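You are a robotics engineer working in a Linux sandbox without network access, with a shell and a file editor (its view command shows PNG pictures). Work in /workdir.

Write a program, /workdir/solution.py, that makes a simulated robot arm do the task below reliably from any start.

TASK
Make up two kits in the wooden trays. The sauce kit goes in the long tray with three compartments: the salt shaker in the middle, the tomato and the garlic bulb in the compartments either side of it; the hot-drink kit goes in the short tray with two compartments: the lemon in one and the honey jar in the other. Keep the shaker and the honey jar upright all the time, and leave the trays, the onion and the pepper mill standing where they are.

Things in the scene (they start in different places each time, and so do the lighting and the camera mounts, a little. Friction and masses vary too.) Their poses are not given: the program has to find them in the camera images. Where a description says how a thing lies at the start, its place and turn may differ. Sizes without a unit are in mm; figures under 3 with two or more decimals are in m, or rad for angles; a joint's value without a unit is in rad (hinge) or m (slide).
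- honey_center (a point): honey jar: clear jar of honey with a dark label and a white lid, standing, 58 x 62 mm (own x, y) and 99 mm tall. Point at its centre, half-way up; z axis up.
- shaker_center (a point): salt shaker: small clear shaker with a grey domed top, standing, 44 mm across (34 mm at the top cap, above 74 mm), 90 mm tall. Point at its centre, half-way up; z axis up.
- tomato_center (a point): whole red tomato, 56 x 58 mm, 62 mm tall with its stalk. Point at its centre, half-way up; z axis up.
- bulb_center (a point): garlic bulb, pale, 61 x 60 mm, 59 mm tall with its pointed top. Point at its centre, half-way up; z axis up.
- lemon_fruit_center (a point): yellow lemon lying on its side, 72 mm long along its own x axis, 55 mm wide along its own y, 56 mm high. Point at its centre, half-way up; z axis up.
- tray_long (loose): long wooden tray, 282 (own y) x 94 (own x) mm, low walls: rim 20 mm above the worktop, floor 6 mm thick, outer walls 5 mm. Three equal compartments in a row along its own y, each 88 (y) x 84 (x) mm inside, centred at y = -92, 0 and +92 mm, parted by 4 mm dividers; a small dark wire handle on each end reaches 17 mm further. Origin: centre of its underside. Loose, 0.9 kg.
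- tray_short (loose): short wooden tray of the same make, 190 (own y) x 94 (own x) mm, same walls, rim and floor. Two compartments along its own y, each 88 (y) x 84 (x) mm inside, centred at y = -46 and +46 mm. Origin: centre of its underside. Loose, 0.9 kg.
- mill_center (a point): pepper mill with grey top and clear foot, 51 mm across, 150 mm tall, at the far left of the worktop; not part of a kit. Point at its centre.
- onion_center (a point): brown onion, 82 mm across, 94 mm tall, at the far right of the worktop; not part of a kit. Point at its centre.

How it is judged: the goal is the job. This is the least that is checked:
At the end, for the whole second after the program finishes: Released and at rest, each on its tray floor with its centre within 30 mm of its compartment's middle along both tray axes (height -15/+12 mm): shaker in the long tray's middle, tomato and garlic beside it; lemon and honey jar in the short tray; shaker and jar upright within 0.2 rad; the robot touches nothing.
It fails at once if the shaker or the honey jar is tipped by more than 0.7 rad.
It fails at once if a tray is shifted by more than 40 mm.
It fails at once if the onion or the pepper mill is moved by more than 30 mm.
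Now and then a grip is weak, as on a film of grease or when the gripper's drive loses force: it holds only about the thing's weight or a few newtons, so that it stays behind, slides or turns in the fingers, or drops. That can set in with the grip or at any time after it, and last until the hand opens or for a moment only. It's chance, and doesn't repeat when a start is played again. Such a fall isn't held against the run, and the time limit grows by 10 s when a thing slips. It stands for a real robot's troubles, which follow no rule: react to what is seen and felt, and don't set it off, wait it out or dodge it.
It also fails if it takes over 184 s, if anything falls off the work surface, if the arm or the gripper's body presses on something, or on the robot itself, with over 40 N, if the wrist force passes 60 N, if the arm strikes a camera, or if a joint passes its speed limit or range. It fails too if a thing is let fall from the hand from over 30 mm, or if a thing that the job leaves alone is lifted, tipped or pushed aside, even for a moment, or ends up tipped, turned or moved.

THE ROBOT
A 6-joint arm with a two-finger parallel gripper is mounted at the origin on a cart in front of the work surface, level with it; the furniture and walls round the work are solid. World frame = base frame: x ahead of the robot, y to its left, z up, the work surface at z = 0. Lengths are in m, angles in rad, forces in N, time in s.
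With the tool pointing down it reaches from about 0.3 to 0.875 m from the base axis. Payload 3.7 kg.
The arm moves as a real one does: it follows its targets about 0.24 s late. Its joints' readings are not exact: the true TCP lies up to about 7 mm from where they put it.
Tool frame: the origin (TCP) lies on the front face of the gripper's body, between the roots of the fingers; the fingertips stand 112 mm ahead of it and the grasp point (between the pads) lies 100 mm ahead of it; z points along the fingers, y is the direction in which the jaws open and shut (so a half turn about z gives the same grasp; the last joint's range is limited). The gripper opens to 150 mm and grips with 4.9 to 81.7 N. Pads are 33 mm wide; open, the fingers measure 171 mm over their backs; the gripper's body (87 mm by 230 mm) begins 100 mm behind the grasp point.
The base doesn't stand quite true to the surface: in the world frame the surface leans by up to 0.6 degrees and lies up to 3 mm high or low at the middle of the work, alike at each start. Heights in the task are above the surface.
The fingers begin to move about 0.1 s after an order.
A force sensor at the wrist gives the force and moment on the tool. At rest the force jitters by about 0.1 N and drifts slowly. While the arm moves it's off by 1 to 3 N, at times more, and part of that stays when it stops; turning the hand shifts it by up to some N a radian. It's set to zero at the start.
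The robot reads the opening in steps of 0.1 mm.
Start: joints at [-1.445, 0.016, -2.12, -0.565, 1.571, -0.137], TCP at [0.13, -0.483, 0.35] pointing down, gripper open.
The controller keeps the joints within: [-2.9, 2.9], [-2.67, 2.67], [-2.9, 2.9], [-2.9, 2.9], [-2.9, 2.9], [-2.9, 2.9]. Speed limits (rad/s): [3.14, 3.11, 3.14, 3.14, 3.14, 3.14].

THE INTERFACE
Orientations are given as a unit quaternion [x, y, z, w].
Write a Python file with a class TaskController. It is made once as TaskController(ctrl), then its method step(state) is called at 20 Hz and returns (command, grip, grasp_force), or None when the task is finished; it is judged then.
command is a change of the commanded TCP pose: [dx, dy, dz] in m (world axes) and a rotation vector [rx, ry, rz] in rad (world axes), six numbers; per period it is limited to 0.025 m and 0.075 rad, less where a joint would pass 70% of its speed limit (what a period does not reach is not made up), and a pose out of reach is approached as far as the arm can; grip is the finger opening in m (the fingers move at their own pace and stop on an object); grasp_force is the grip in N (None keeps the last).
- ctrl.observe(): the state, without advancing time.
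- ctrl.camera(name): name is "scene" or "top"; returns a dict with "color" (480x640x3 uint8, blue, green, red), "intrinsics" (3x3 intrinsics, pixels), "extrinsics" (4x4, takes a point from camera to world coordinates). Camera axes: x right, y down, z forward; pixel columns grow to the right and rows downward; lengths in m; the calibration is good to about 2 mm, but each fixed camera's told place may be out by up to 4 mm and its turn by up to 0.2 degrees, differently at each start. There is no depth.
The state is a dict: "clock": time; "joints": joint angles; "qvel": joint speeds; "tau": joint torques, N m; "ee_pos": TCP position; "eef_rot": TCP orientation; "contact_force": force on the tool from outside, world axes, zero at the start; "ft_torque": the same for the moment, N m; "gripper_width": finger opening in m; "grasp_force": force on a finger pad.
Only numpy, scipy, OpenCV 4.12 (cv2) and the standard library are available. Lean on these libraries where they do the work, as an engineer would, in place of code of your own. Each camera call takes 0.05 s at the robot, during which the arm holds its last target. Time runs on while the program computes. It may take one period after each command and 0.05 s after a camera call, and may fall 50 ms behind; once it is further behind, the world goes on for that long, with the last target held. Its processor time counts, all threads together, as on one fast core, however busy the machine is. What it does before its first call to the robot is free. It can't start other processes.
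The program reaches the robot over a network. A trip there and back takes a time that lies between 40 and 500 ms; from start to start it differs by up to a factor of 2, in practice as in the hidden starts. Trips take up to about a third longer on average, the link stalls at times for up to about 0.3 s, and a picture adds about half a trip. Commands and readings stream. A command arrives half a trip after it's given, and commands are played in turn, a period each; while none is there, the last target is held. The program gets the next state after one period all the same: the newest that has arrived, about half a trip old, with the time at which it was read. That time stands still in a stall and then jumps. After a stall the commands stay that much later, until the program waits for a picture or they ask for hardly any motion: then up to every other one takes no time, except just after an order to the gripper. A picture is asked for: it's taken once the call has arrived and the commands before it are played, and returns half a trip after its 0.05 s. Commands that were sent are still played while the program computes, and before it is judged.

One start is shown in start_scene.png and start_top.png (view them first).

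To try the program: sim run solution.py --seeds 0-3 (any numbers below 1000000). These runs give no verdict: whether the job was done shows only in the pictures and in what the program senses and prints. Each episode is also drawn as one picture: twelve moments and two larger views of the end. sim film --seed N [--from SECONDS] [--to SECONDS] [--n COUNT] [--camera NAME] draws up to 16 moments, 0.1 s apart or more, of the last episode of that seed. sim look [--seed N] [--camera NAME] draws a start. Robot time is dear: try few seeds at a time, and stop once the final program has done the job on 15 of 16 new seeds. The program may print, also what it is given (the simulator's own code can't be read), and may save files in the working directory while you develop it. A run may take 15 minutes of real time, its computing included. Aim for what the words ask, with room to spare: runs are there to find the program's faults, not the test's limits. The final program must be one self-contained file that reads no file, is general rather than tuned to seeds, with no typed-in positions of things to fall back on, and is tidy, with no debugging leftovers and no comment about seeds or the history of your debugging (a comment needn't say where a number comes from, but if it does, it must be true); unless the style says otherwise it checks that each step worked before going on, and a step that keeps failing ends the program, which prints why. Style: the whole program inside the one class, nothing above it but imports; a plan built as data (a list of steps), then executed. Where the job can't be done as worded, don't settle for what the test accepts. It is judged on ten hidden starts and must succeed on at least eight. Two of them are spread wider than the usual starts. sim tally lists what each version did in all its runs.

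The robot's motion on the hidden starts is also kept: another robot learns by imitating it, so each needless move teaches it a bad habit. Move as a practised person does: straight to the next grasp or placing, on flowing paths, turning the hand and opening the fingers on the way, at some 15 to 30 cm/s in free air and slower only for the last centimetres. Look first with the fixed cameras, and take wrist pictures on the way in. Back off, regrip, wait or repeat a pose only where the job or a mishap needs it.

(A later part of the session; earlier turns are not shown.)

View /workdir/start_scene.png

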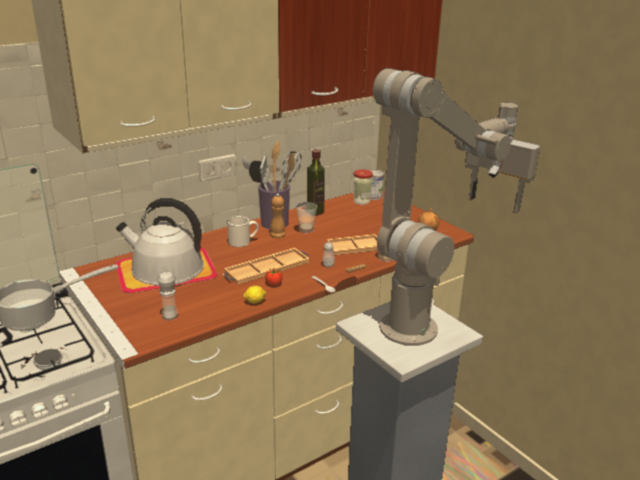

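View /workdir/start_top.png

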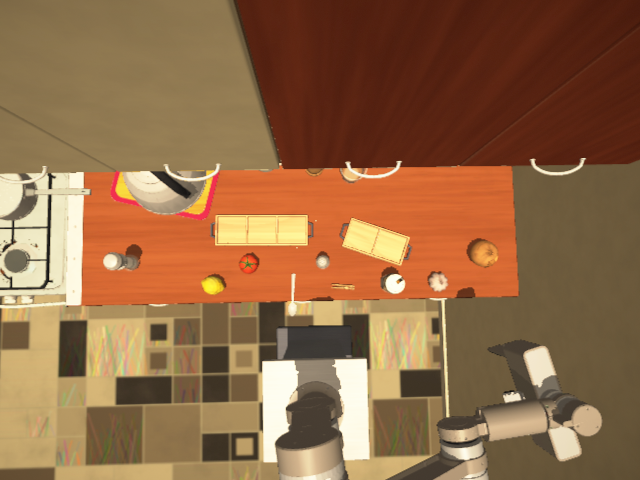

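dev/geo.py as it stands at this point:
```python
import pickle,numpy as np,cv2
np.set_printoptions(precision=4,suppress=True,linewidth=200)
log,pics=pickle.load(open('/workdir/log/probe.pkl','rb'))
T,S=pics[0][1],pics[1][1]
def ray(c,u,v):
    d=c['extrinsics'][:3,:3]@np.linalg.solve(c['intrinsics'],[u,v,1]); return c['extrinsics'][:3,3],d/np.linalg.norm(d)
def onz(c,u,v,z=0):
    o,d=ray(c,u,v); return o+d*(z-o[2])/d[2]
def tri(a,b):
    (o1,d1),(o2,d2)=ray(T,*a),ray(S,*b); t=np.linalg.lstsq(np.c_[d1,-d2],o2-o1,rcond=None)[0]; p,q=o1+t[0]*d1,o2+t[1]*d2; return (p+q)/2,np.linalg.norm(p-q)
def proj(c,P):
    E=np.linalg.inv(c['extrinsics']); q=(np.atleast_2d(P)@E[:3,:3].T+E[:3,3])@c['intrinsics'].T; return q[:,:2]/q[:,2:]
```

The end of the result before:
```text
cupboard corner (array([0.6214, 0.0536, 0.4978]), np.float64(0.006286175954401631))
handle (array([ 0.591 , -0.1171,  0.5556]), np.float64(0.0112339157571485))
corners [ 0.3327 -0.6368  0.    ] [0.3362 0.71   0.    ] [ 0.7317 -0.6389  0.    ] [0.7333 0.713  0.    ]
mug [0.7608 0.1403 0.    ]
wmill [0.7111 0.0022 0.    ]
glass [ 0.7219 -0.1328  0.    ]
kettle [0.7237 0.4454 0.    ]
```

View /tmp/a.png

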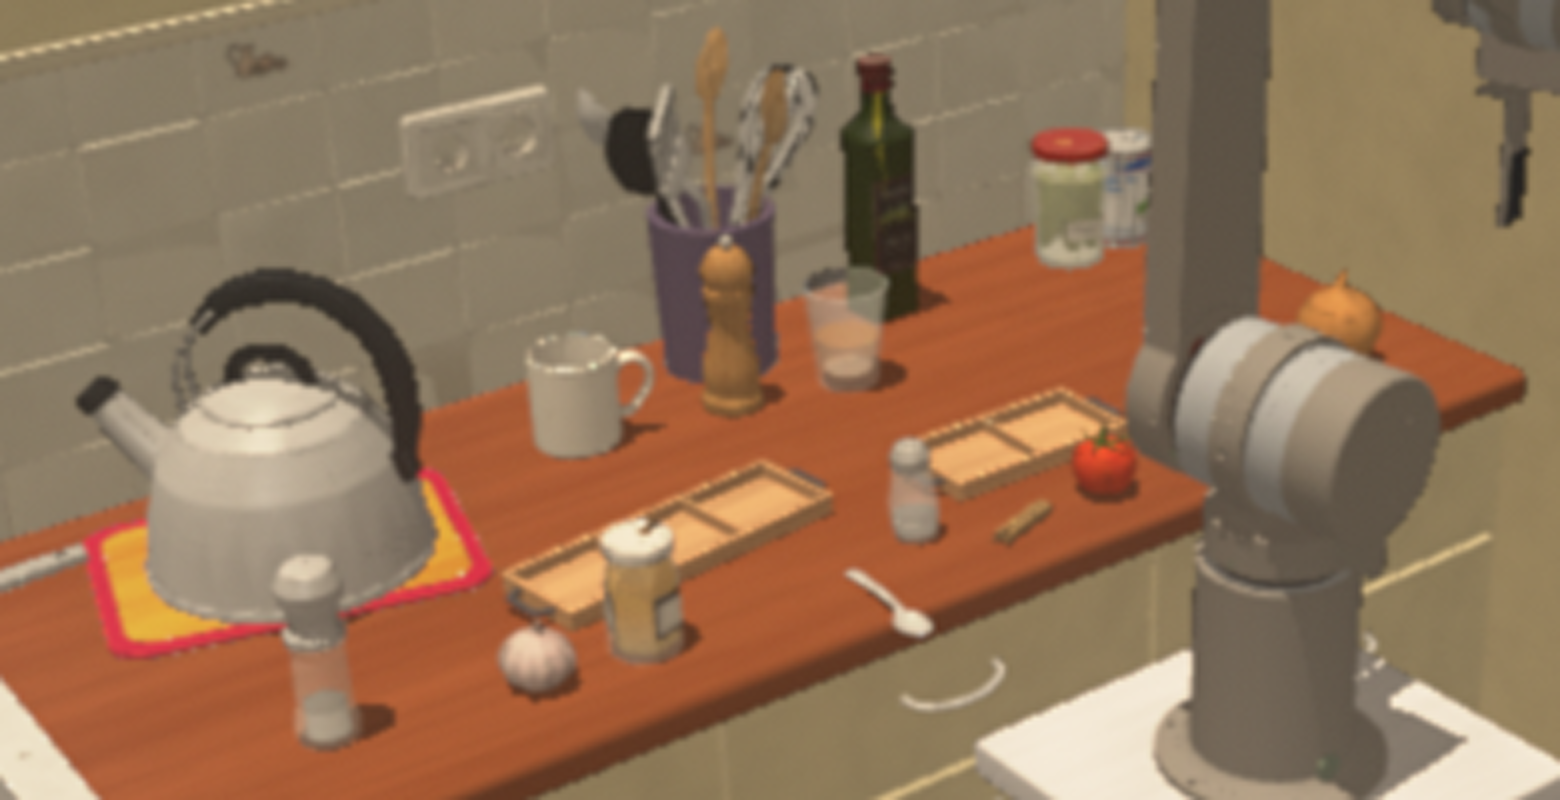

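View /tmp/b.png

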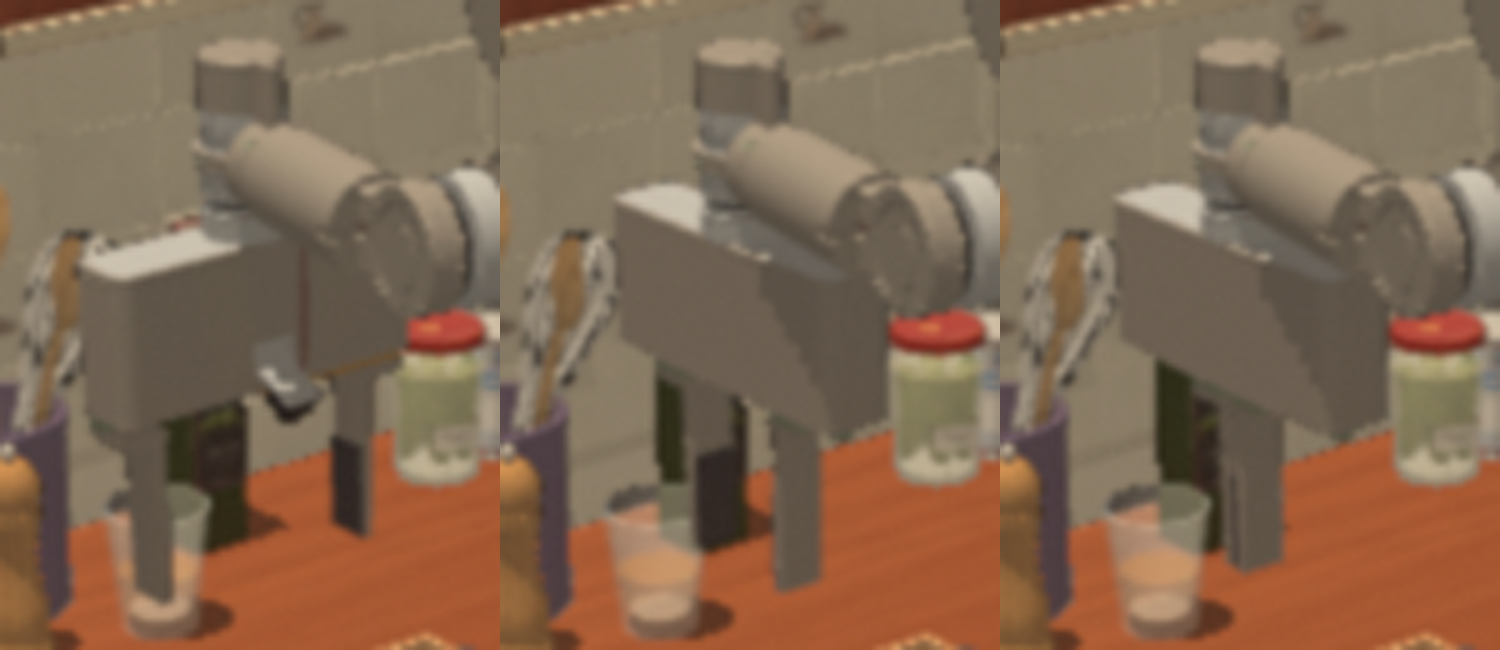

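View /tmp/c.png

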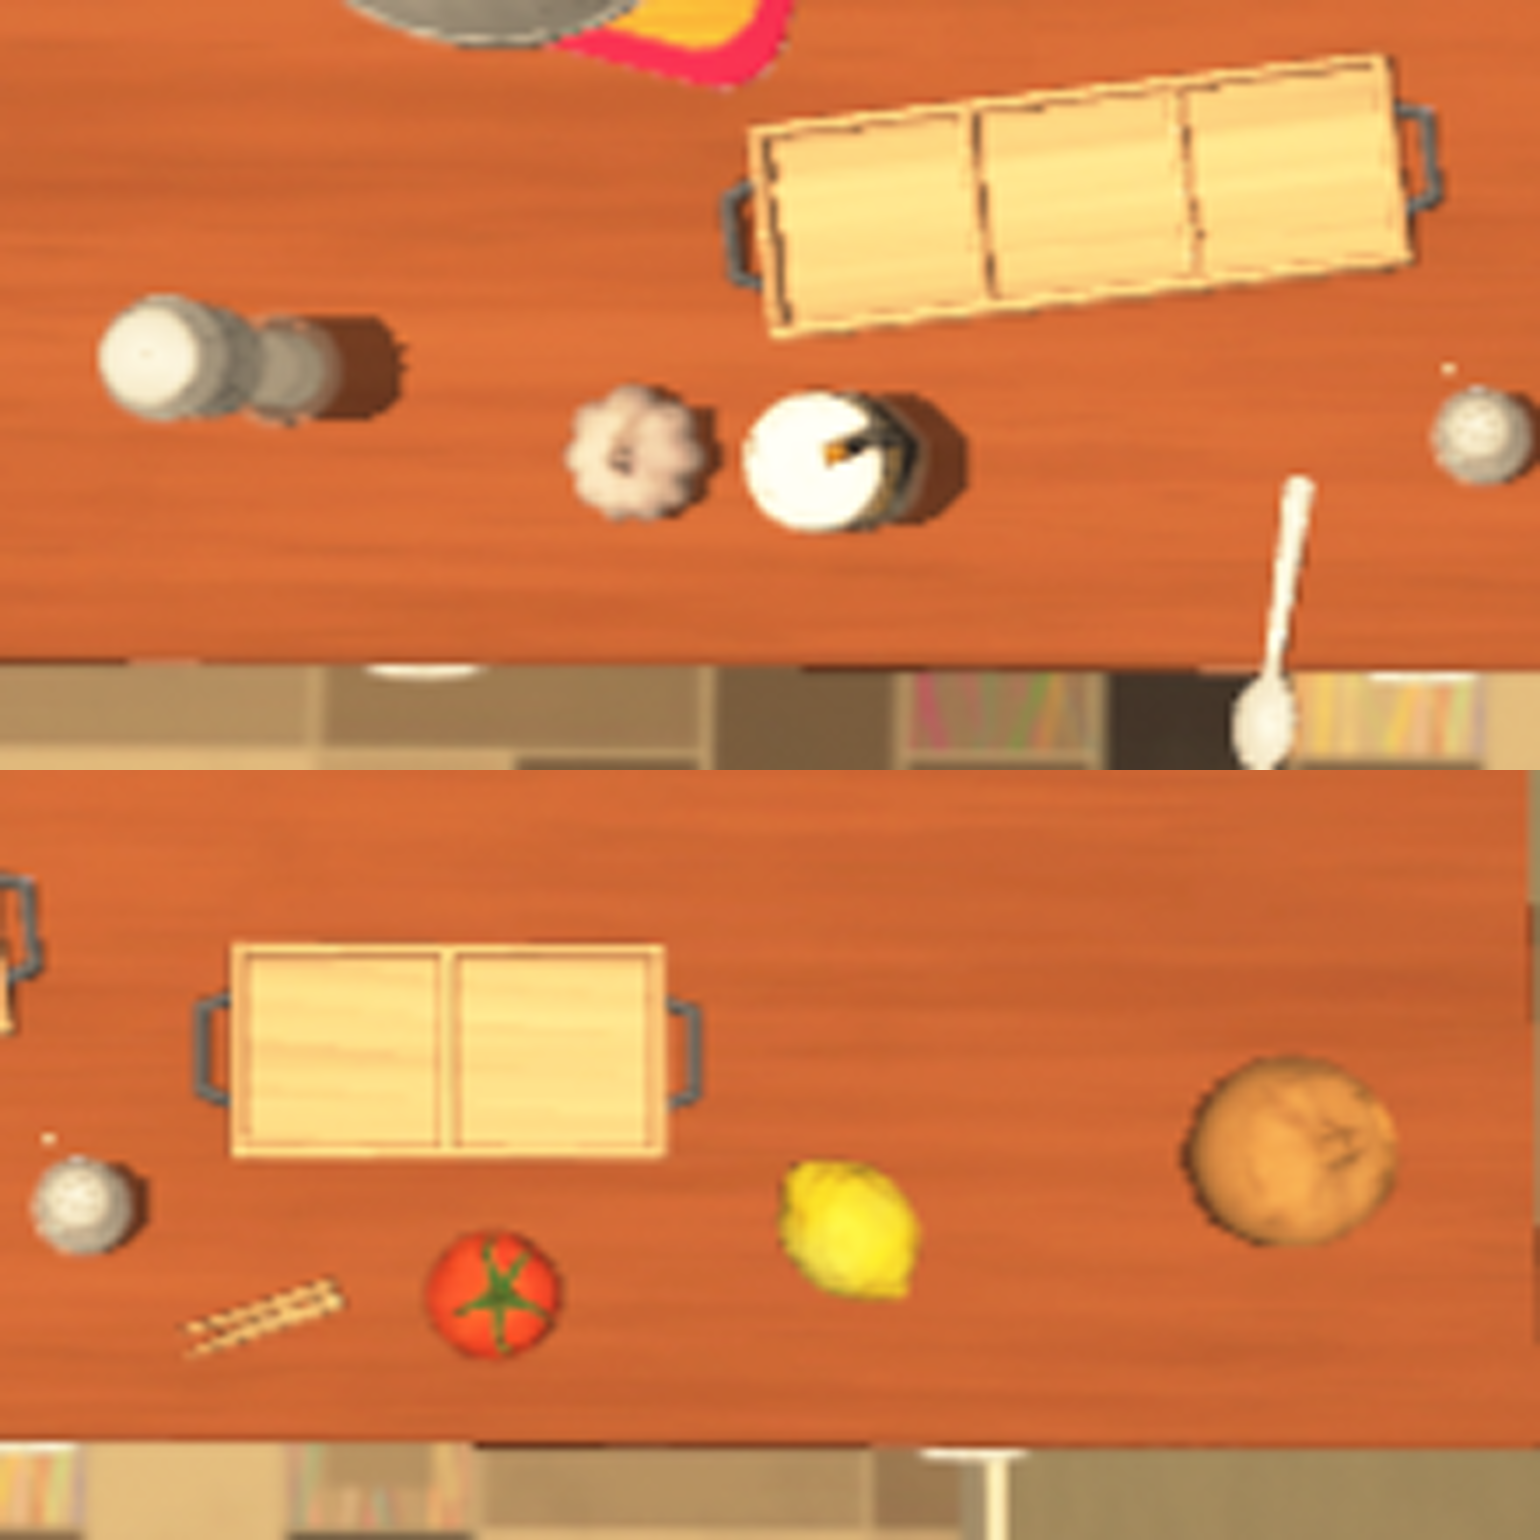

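```bash
cd /workdir; time (for s in $(seq 24 139); do p=$(sim look --seed $s --camera top | awk '{print $2}'); mv $p looks/top_$s.png; done); ls looks | wc -l
python3 -c "
from dev.geo import *
print('wrist top',tri((323,264.5),(318,110.5)))
for z in (.31,.40,.41,.42,.52,.54,.198): print(z,proj(S,[.42,0,z]),proj(T,[[.42,.115,z],[.42,-.115,z],[.42,0,z]]).ravel())
cv2.imwrite('/tmp/b.png',np.vstack([np.hstack([cv2.resize(pics[i][1]['color'][205:325,260:390],None,fx=6,fy=6,interpolation=cv2.INTER_CUBIC) for i in (2,4)])]))
"
```

View /tmp/b.png

```text
164
wrist top (array([ 0.4204, -0.0012,  0.5261]), np.float64(0.010963800427373252))
0.31 [[317.7347 176.9063]] [276.3418 266.4164 371.9682 266.8092 324.1418 266.6127]
0.4 [[317.0131 150.089 ]] [272.1701 266.3145 376.5341 266.7431 324.3364 266.5287]
0.41 [[316.9311 147.0424]] [271.659  266.302  377.0935 266.735  324.3602 266.5185]
0.42 [[316.8488 143.982 ]] [271.1374 266.2893 377.6644 266.7268 324.3845 266.508 ]
0.52 [[316.0045 112.6029]] [265.2578 266.1457 384.1004 266.6337 324.6587 266.3896]
0.54 [[315.8309 106.1528]] [263.915  266.1129 385.5704 266.6124 324.7214 266.3626]
0.198 [[318.5937 208.8331]] [280.6501 266.5216 367.2535 266.8773 323.9409 266.6994]

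real	5m40.675s
user	0m3.412s
sys	0m1.064s
```

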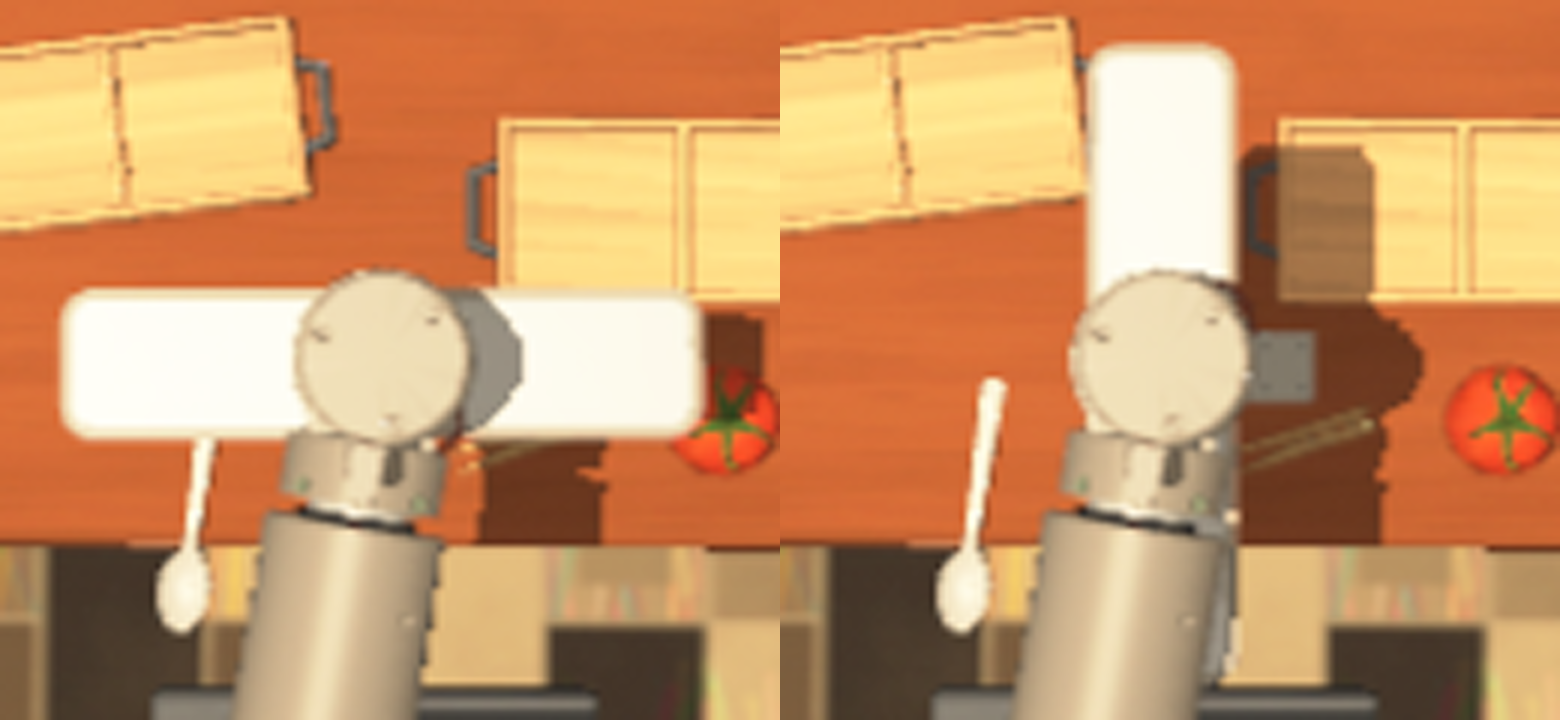

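```bash
cd /workdir; cat > dev/reg.py <<'E'
# approximate calibrations for the start pictures (offline tests only)
from geo import *
import glob
ref=cv2.imread('/workdir/looks/top_0.png')
def wt(im):
    h=cv2.cvtColor(im,cv2.COLOR_BGR2HSV); m=((h[...,0]<14)&(h[...,1]>110)&(h[...,2]>50)).astype(np.uint8); m[:150]=0; m[325:]=0
    m=cv2.morphologyEx(m,cv2.MORPH_OPEN,np.ones((3,3)))
    return m
sift=cv2.SIFT_create(3000,contrastThreshold=0.02)
def f(im): return sift.detectAndCompute(cv2.cvtColor(im,cv2.COLOR_BGR2GRAY),None)
k0,d0=f(ref); out={}
for p in glob.glob('/workdir/looks/top_*.png'):
    s=int(p.split('_')[-1][:-4]); im=cv2.imread(p); k,d=f(im)
    m=[a for a,b in cv2.BFMatcher().knnMatch(d0,d,2) if a.distance<.75*b.distance]
    A=np.float32([k0[a.queryIdx].pt for a in m]);B=np.float32([k[a.trainIdx].pt for a in m])
    ok=np.linalg.norm(A-B,axis=1)<45; A,B=A[ok],B[ok]
    z=np.where((A[:,1]>298)&~((A[:,0]>265)&(A[:,0]<380)),-0.9,np.where(A[:,1]<180,0.3,0.))
    good=~((A[:,0]>265)&(A[:,1]>350))
    A,B,z=A[good],B[good],z[good]
    P=np.array([onz(T,*a,zz) for a,zz in zip(A,z)])
    E=np.linalg.inv(T['extrinsics']); r=cv2.Rodrigues(E[:3,:3])[0]; t=E[:3,3:].copy()
    from scipy.optimize import least_squares
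    def res(x):
        K=T['intrinsics'].copy(); K[0,0]=K[1,1]=K[0,0]*(1+x[6])
        return np.r_[(cv2.projectPoints(P,r+x[:3,None],t+x[3:6,None],K,None)[0][:,0]-B).ravel(),x[6]*50,x[5]*30]
    x=least_squares(res,np.zeros(7),loss='soft_l1').x; x=least_squares(res,x,loss='cauchy').x
    E=np.eye(4);E[:3,:3]=cv2.Rodrigues(r+x[:3,None])[0];E[:3,3:]=t+x[3:6,None]; K=T['intrinsics'].copy(); K[0,0]=K[1,1]=K[0,0]*(1+x[6])
    out[s]=dict(color=im,intrinsics=K,extrinsics=np.linalg.inv(E))
    if s<12: print(s,len(A),x,np.median(np.abs(res(x))))
pickle.dump(out,open('/workdir/log/looks.pkl','wb'))
def rect(c,res=.003):
    xs=np.arange(.76,.30,-res); ys=np.arange(.76,-.70,-res); X,Y=np.meshgrid(xs,ys,indexing='ij')
    uv=proj(c,np.c_[X.ravel(),Y.ravel(),0*X.ravel()]).reshape(*X.shape,2).astype(np.float32)
    return cv2.remap(c['color'],uv,None,cv2.INTER_LINEAR)
for k in range(3):
    ims=[rect(out[s]) if s in out else 0*rect(T) for s in range(24+40*k,64+40*k)]
    cv2.imwrite(f'/tmp/m{k}.png',np.vstack([np.hstack(ims[i:i+4]) for i in range(0,40,4)]))
E
cd dev; python3 reg.py
```

View /tmp/m0.png

View /tmp/m1.png

View /tmp/m2.png

```text
11 258 [-0.0114  0.0131  0.0225 -0.0096  0.0107 -0.015  -0.0013] 0.23662727714268783
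4 251 [-0.0374 -0.0381  0.009  -0.008   0.0142  0.0082  0.0063] 0.23830513489652105
0 630 [-0.  0.  0.  0. -0.  0.  0.] 5.684341886080802e-14
9 239 [-0.0112  0.0183 -0.0068 -0.0034 -0.0159  0.0294  0.0054] 0.2632526907685815
6 239 [ 0.0191  0.0138 -0.0114 -0.0211 -0.0176  0.0125 -0.0079] 0.26593971067448763
2 256 [-0.0361 -0.0403 -0.006   0.0062 -0.0169  0.0145 -0.0063] 0.19439674276759433
1 245 [-0.0123 -0.0439 -0.0194 -0.0141 -0.0261  0.0212  0.0057] 0.17321211057256392
8 243 [-0.0385 -0.0362  0.0283 -0.0051 -0.0035  0.0066 -0.0013] 0.21547871713727318
5 246 [-0.0278 -0.022   0.0156 -0.0017 -0.0068  0.0106 -0.0082] 0.19902833125044594
7 247 [-0.0005 -0.0516  0.0008 -0.0258 -0.0212  0.0105  0.0037] 0.1667799035763835
3 283 [-0.0184 -0.0266 -0.028   0.0013 -0.0166  0.0342  0.004 ] 0.1802069909238071
10 269 [-0.027  -0.048   0.0096 -0.0213 -0.0146  0.0369  0.0022] 0.15361688702675735
```

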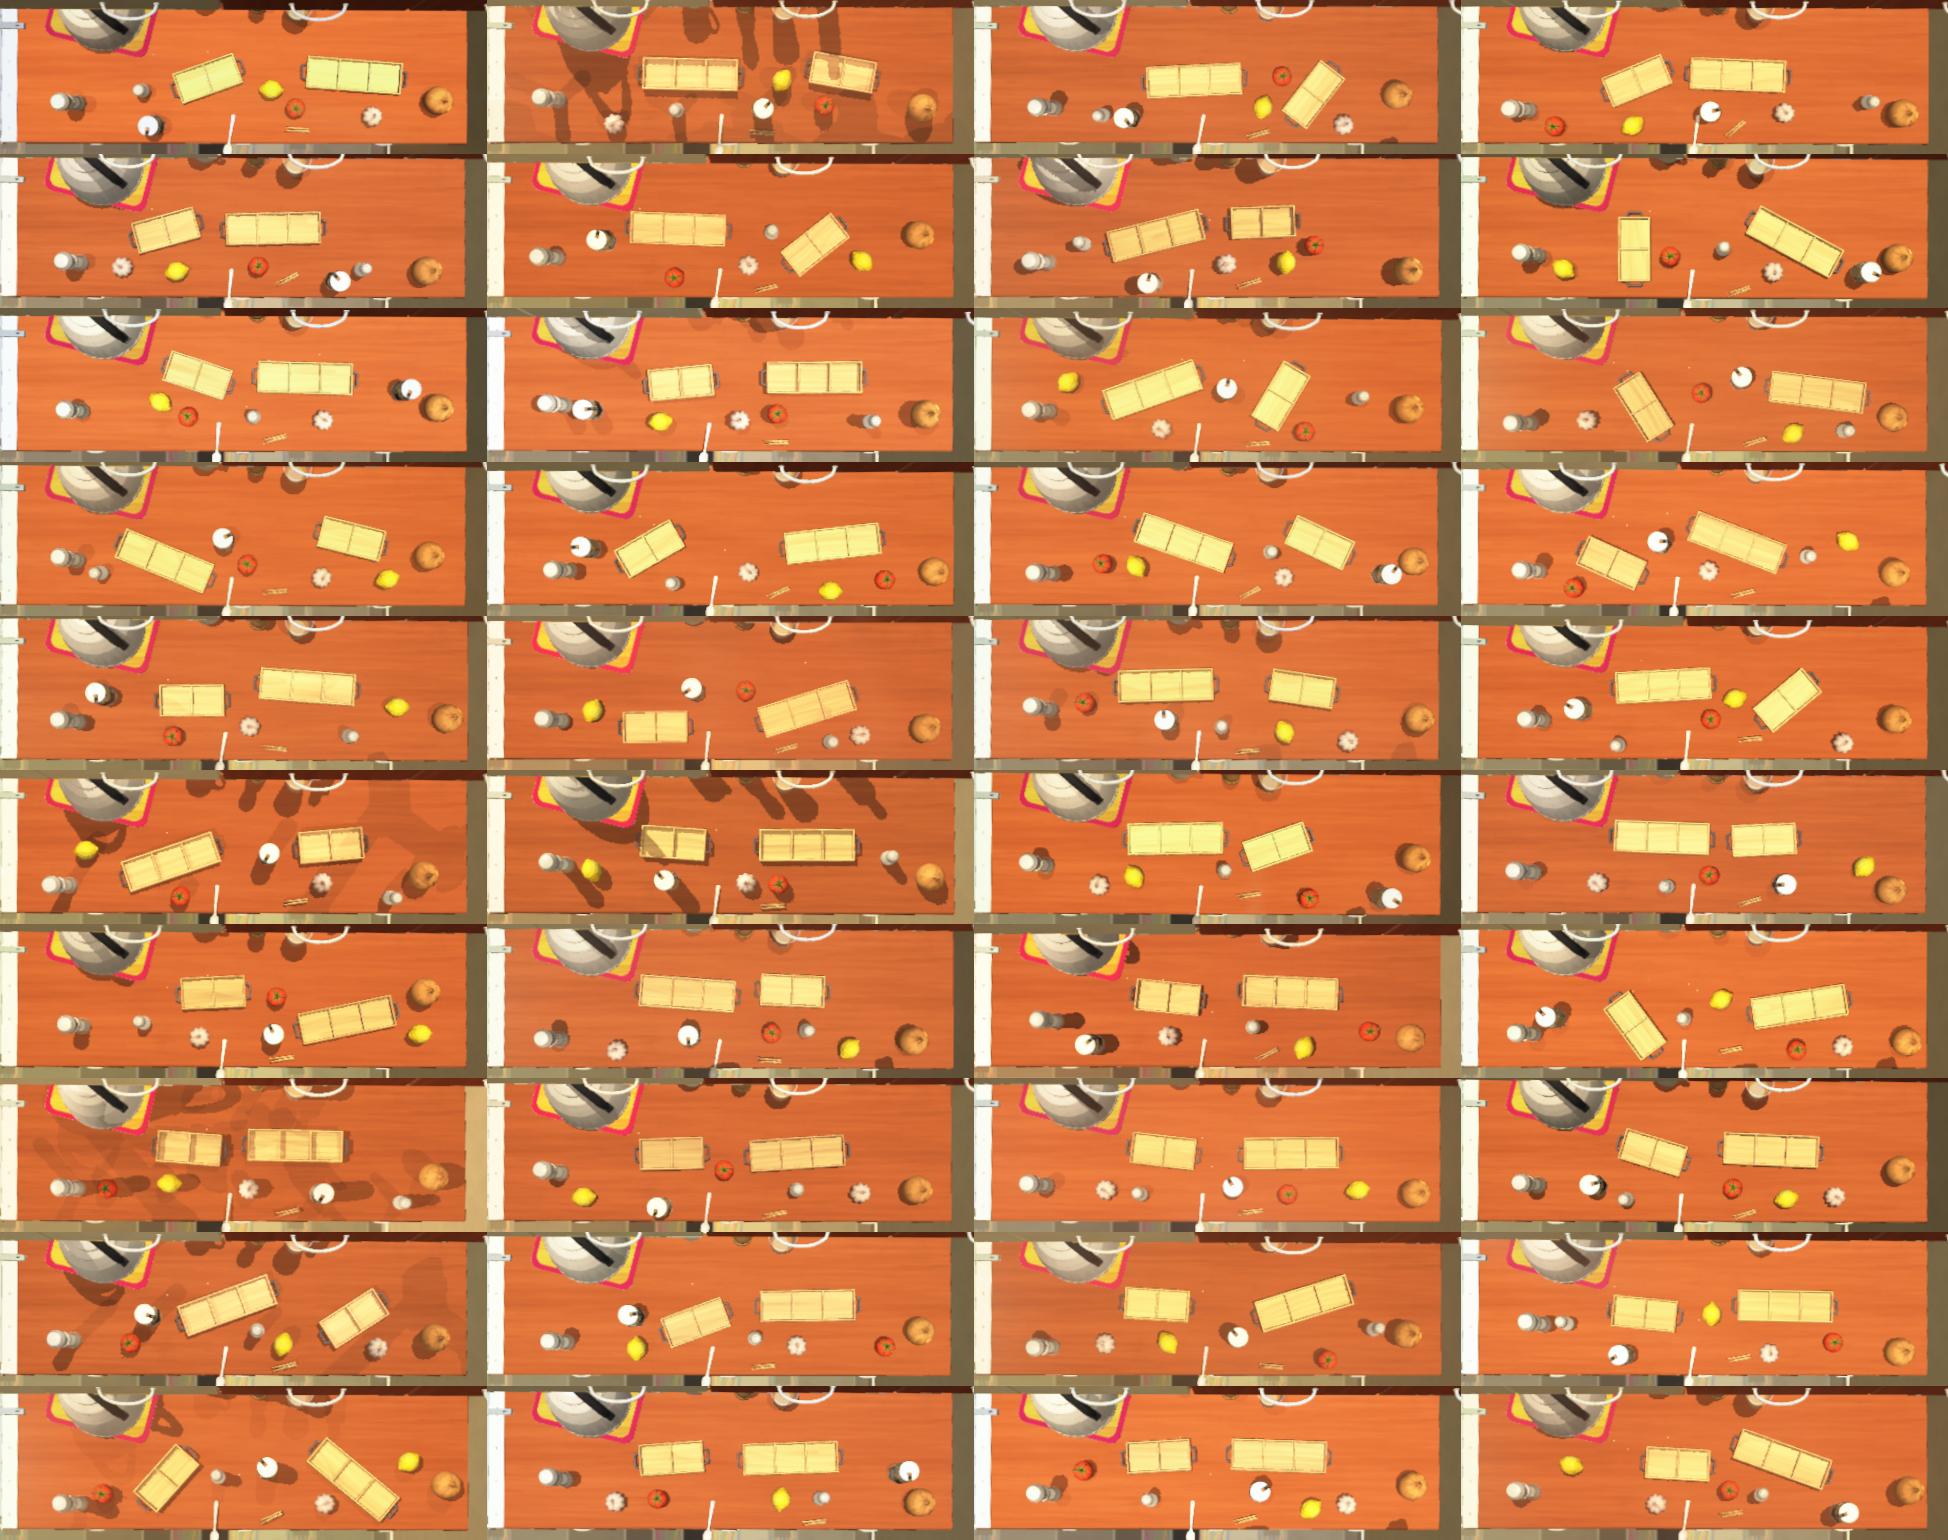

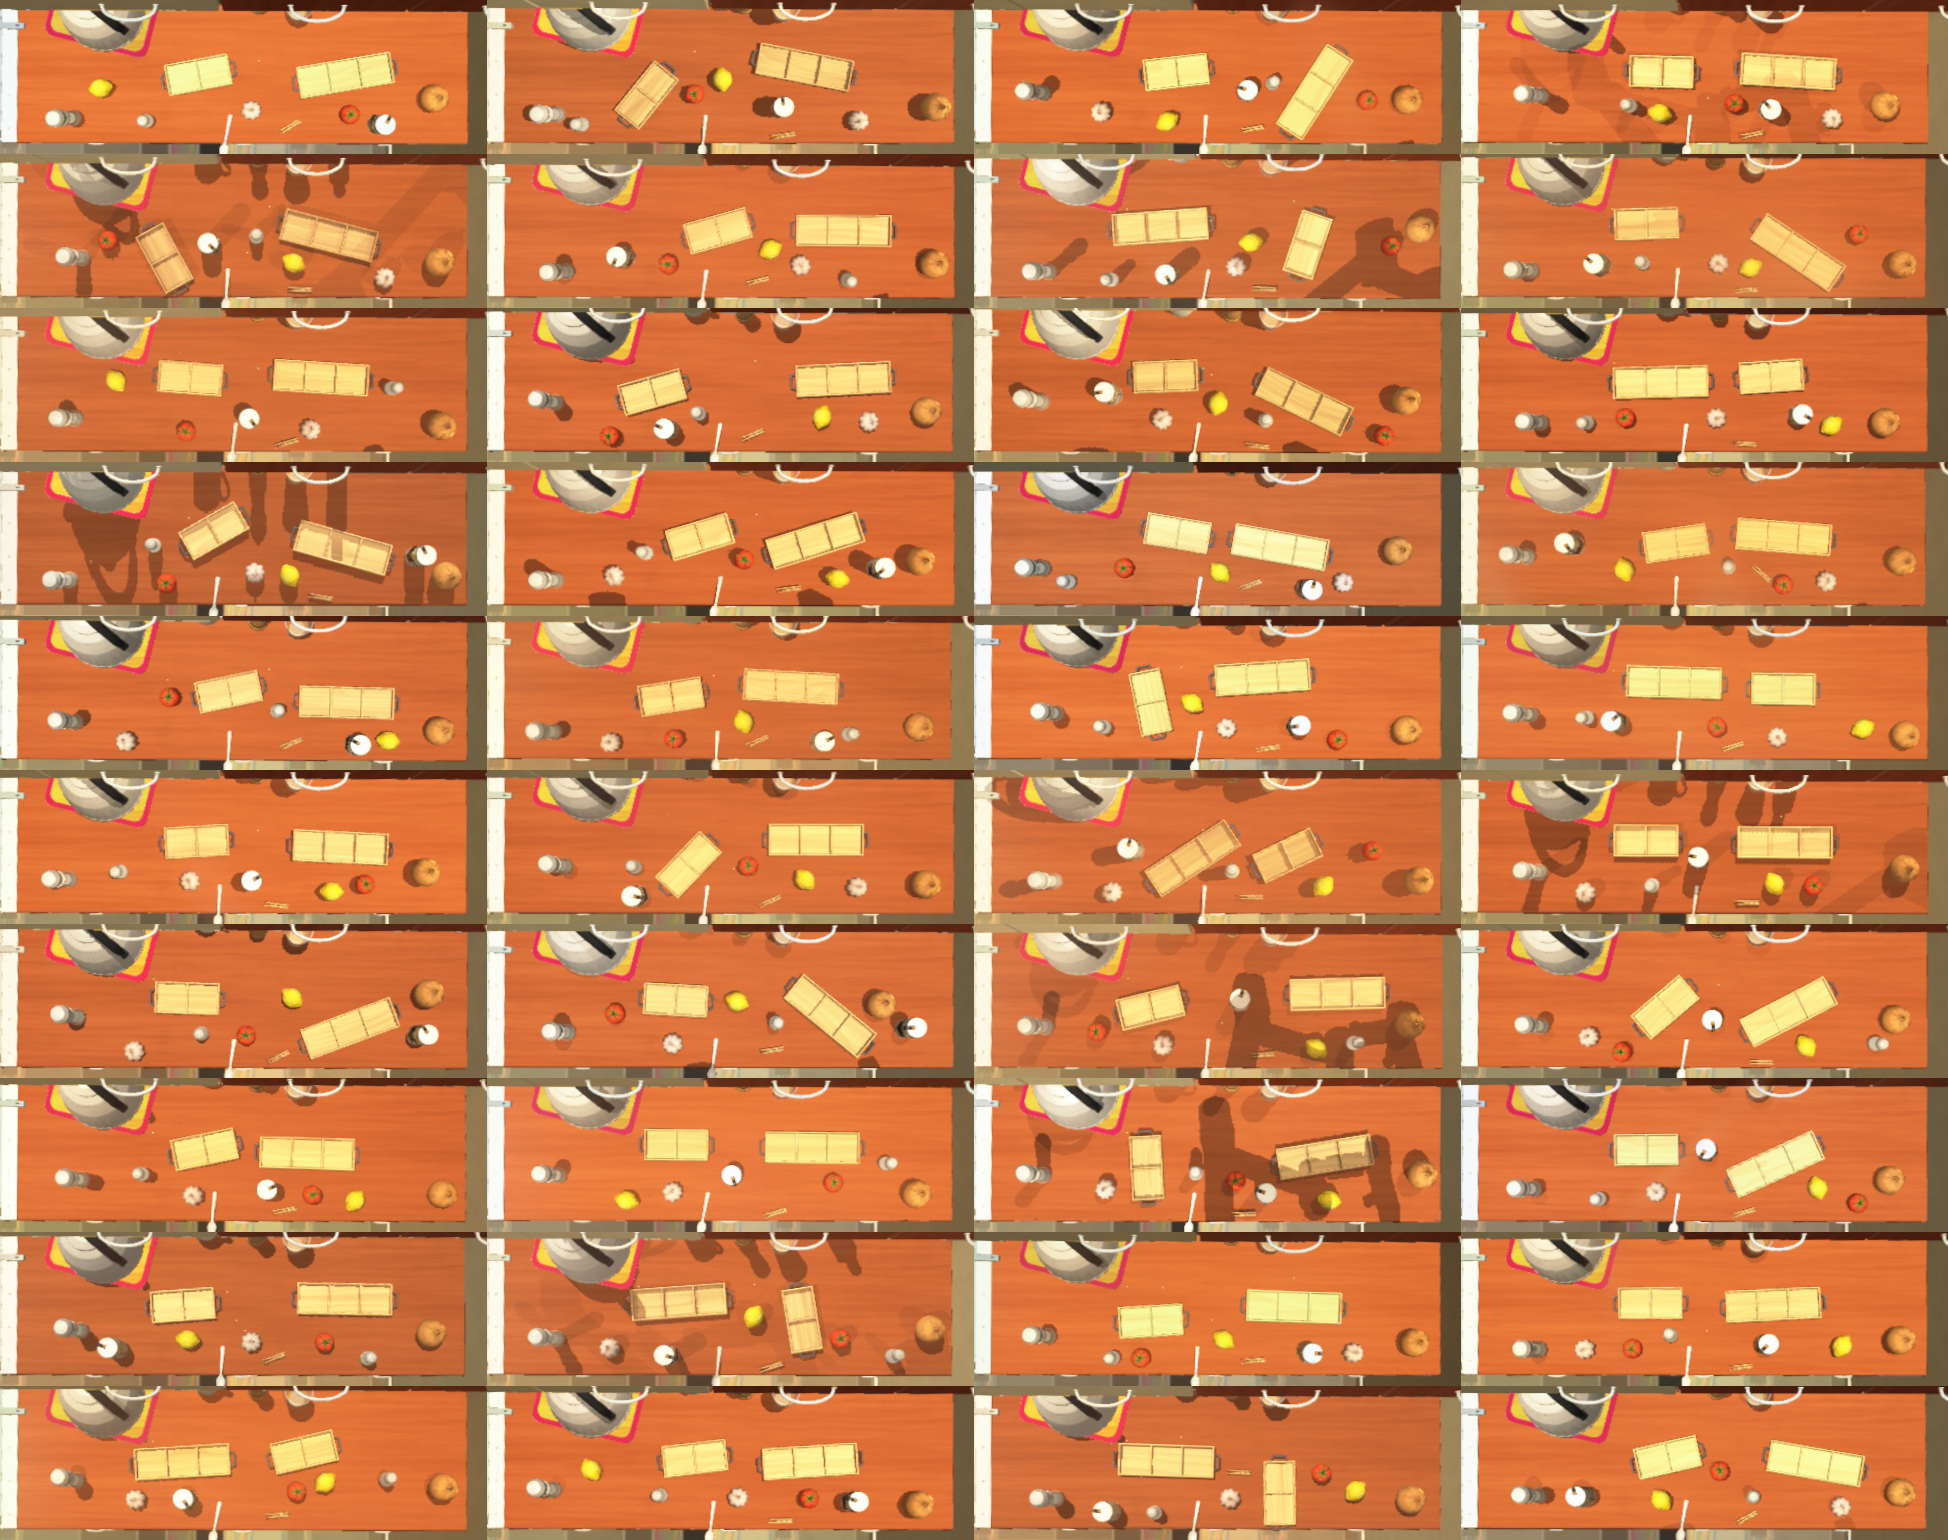

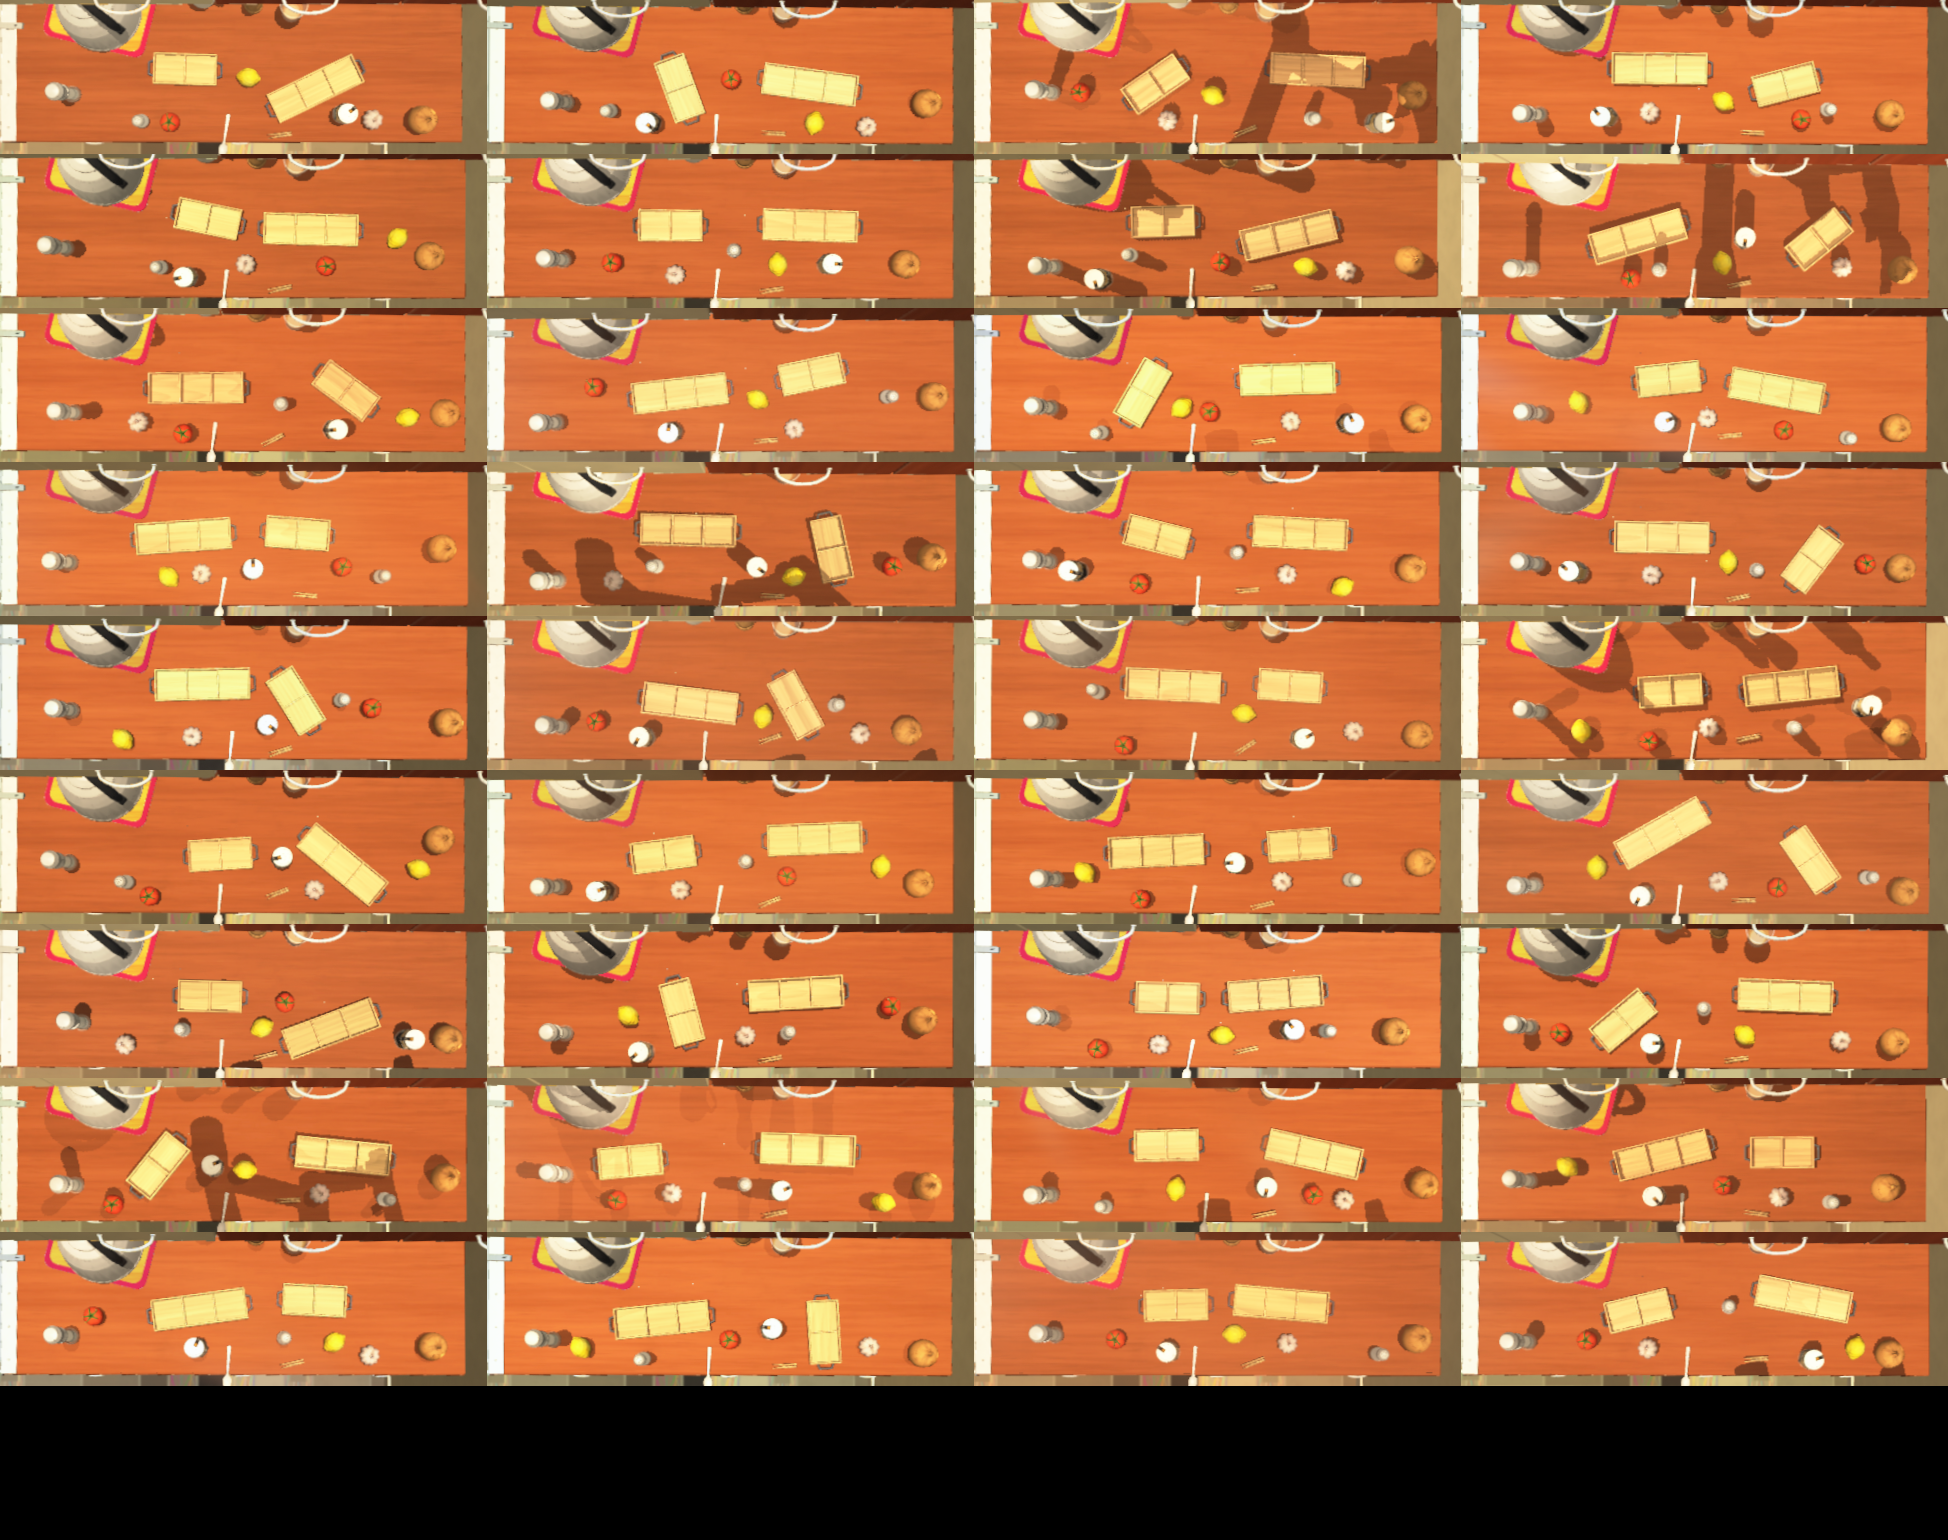

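```bash
cd /workdir/dev; cat > col.py <<'E'
from geo import *
L=pickle.load(open('/workdir/log/looks.pkl','rb'))
def rect(c,res=.0025):
    xs=np.arange(.66,.32,-res); ys=np.arange(.70,-.66,-res); X,Y=np.meshgrid(xs,ys,indexing='ij')
    uv=proj(c,np.c_[X.ravel(),Y.ravel(),0*X.ravel()]).reshape(*X.shape,2).astype(np.float32)
    return cv2.remap(c['color'],uv,None,cv2.INTER_LINEAR)
rows=[]
for s in (106,94,98,117,132,56,20,23,78,68,115,24):
    im=rect(L[s]); f=im.astype(np.float32)+1
    g=f[...,1]/f[...,2]; b=f[...,0]/f[...,1]
    print(s,np.median(im.reshape(-1,3),0),np.median(g),np.median(b))
    cm=lambda v:cv2.applyColorMap(np.clip(v*255,0,255).astype(np.uint8),cv2.COLORMAP_TURBO)
    rows.append(np.hstack([im,cm((g-.1)/1.0),cm(b)]))
cv2.imwrite('/tmp/a.png',np.vstack(rows))
E
python3 col.py
```

View /tmp/a.png

```text
106 [ 53. 107. 212.] 0.50678736 0.5092593
94 [ 59. 115. 222.] 0.5190476 0.5185185
98 [ 57. 117. 227.] 0.5194805 0.49137932
117 [ 52. 104. 207.] 0.5070422 0.5090909
132 [ 51. 105. 214.] 0.49541286 0.49295774
56 [ 54. 106. 209.] 0.507109 0.5154639
20 [ 56. 107. 209.] 0.5181818 0.53333336
23 [ 52. 104. 208.] 0.50256413 0.509434
78 [ 63. 114. 210.] 0.5420561 0.5603448
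68 [ 56. 109. 210.] 0.51834863 0.5232558
115 [ 61. 121. 231.] 0.52719665 0.5042017
24 [ 58. 119. 232.] 0.51476794 0.49166667
```

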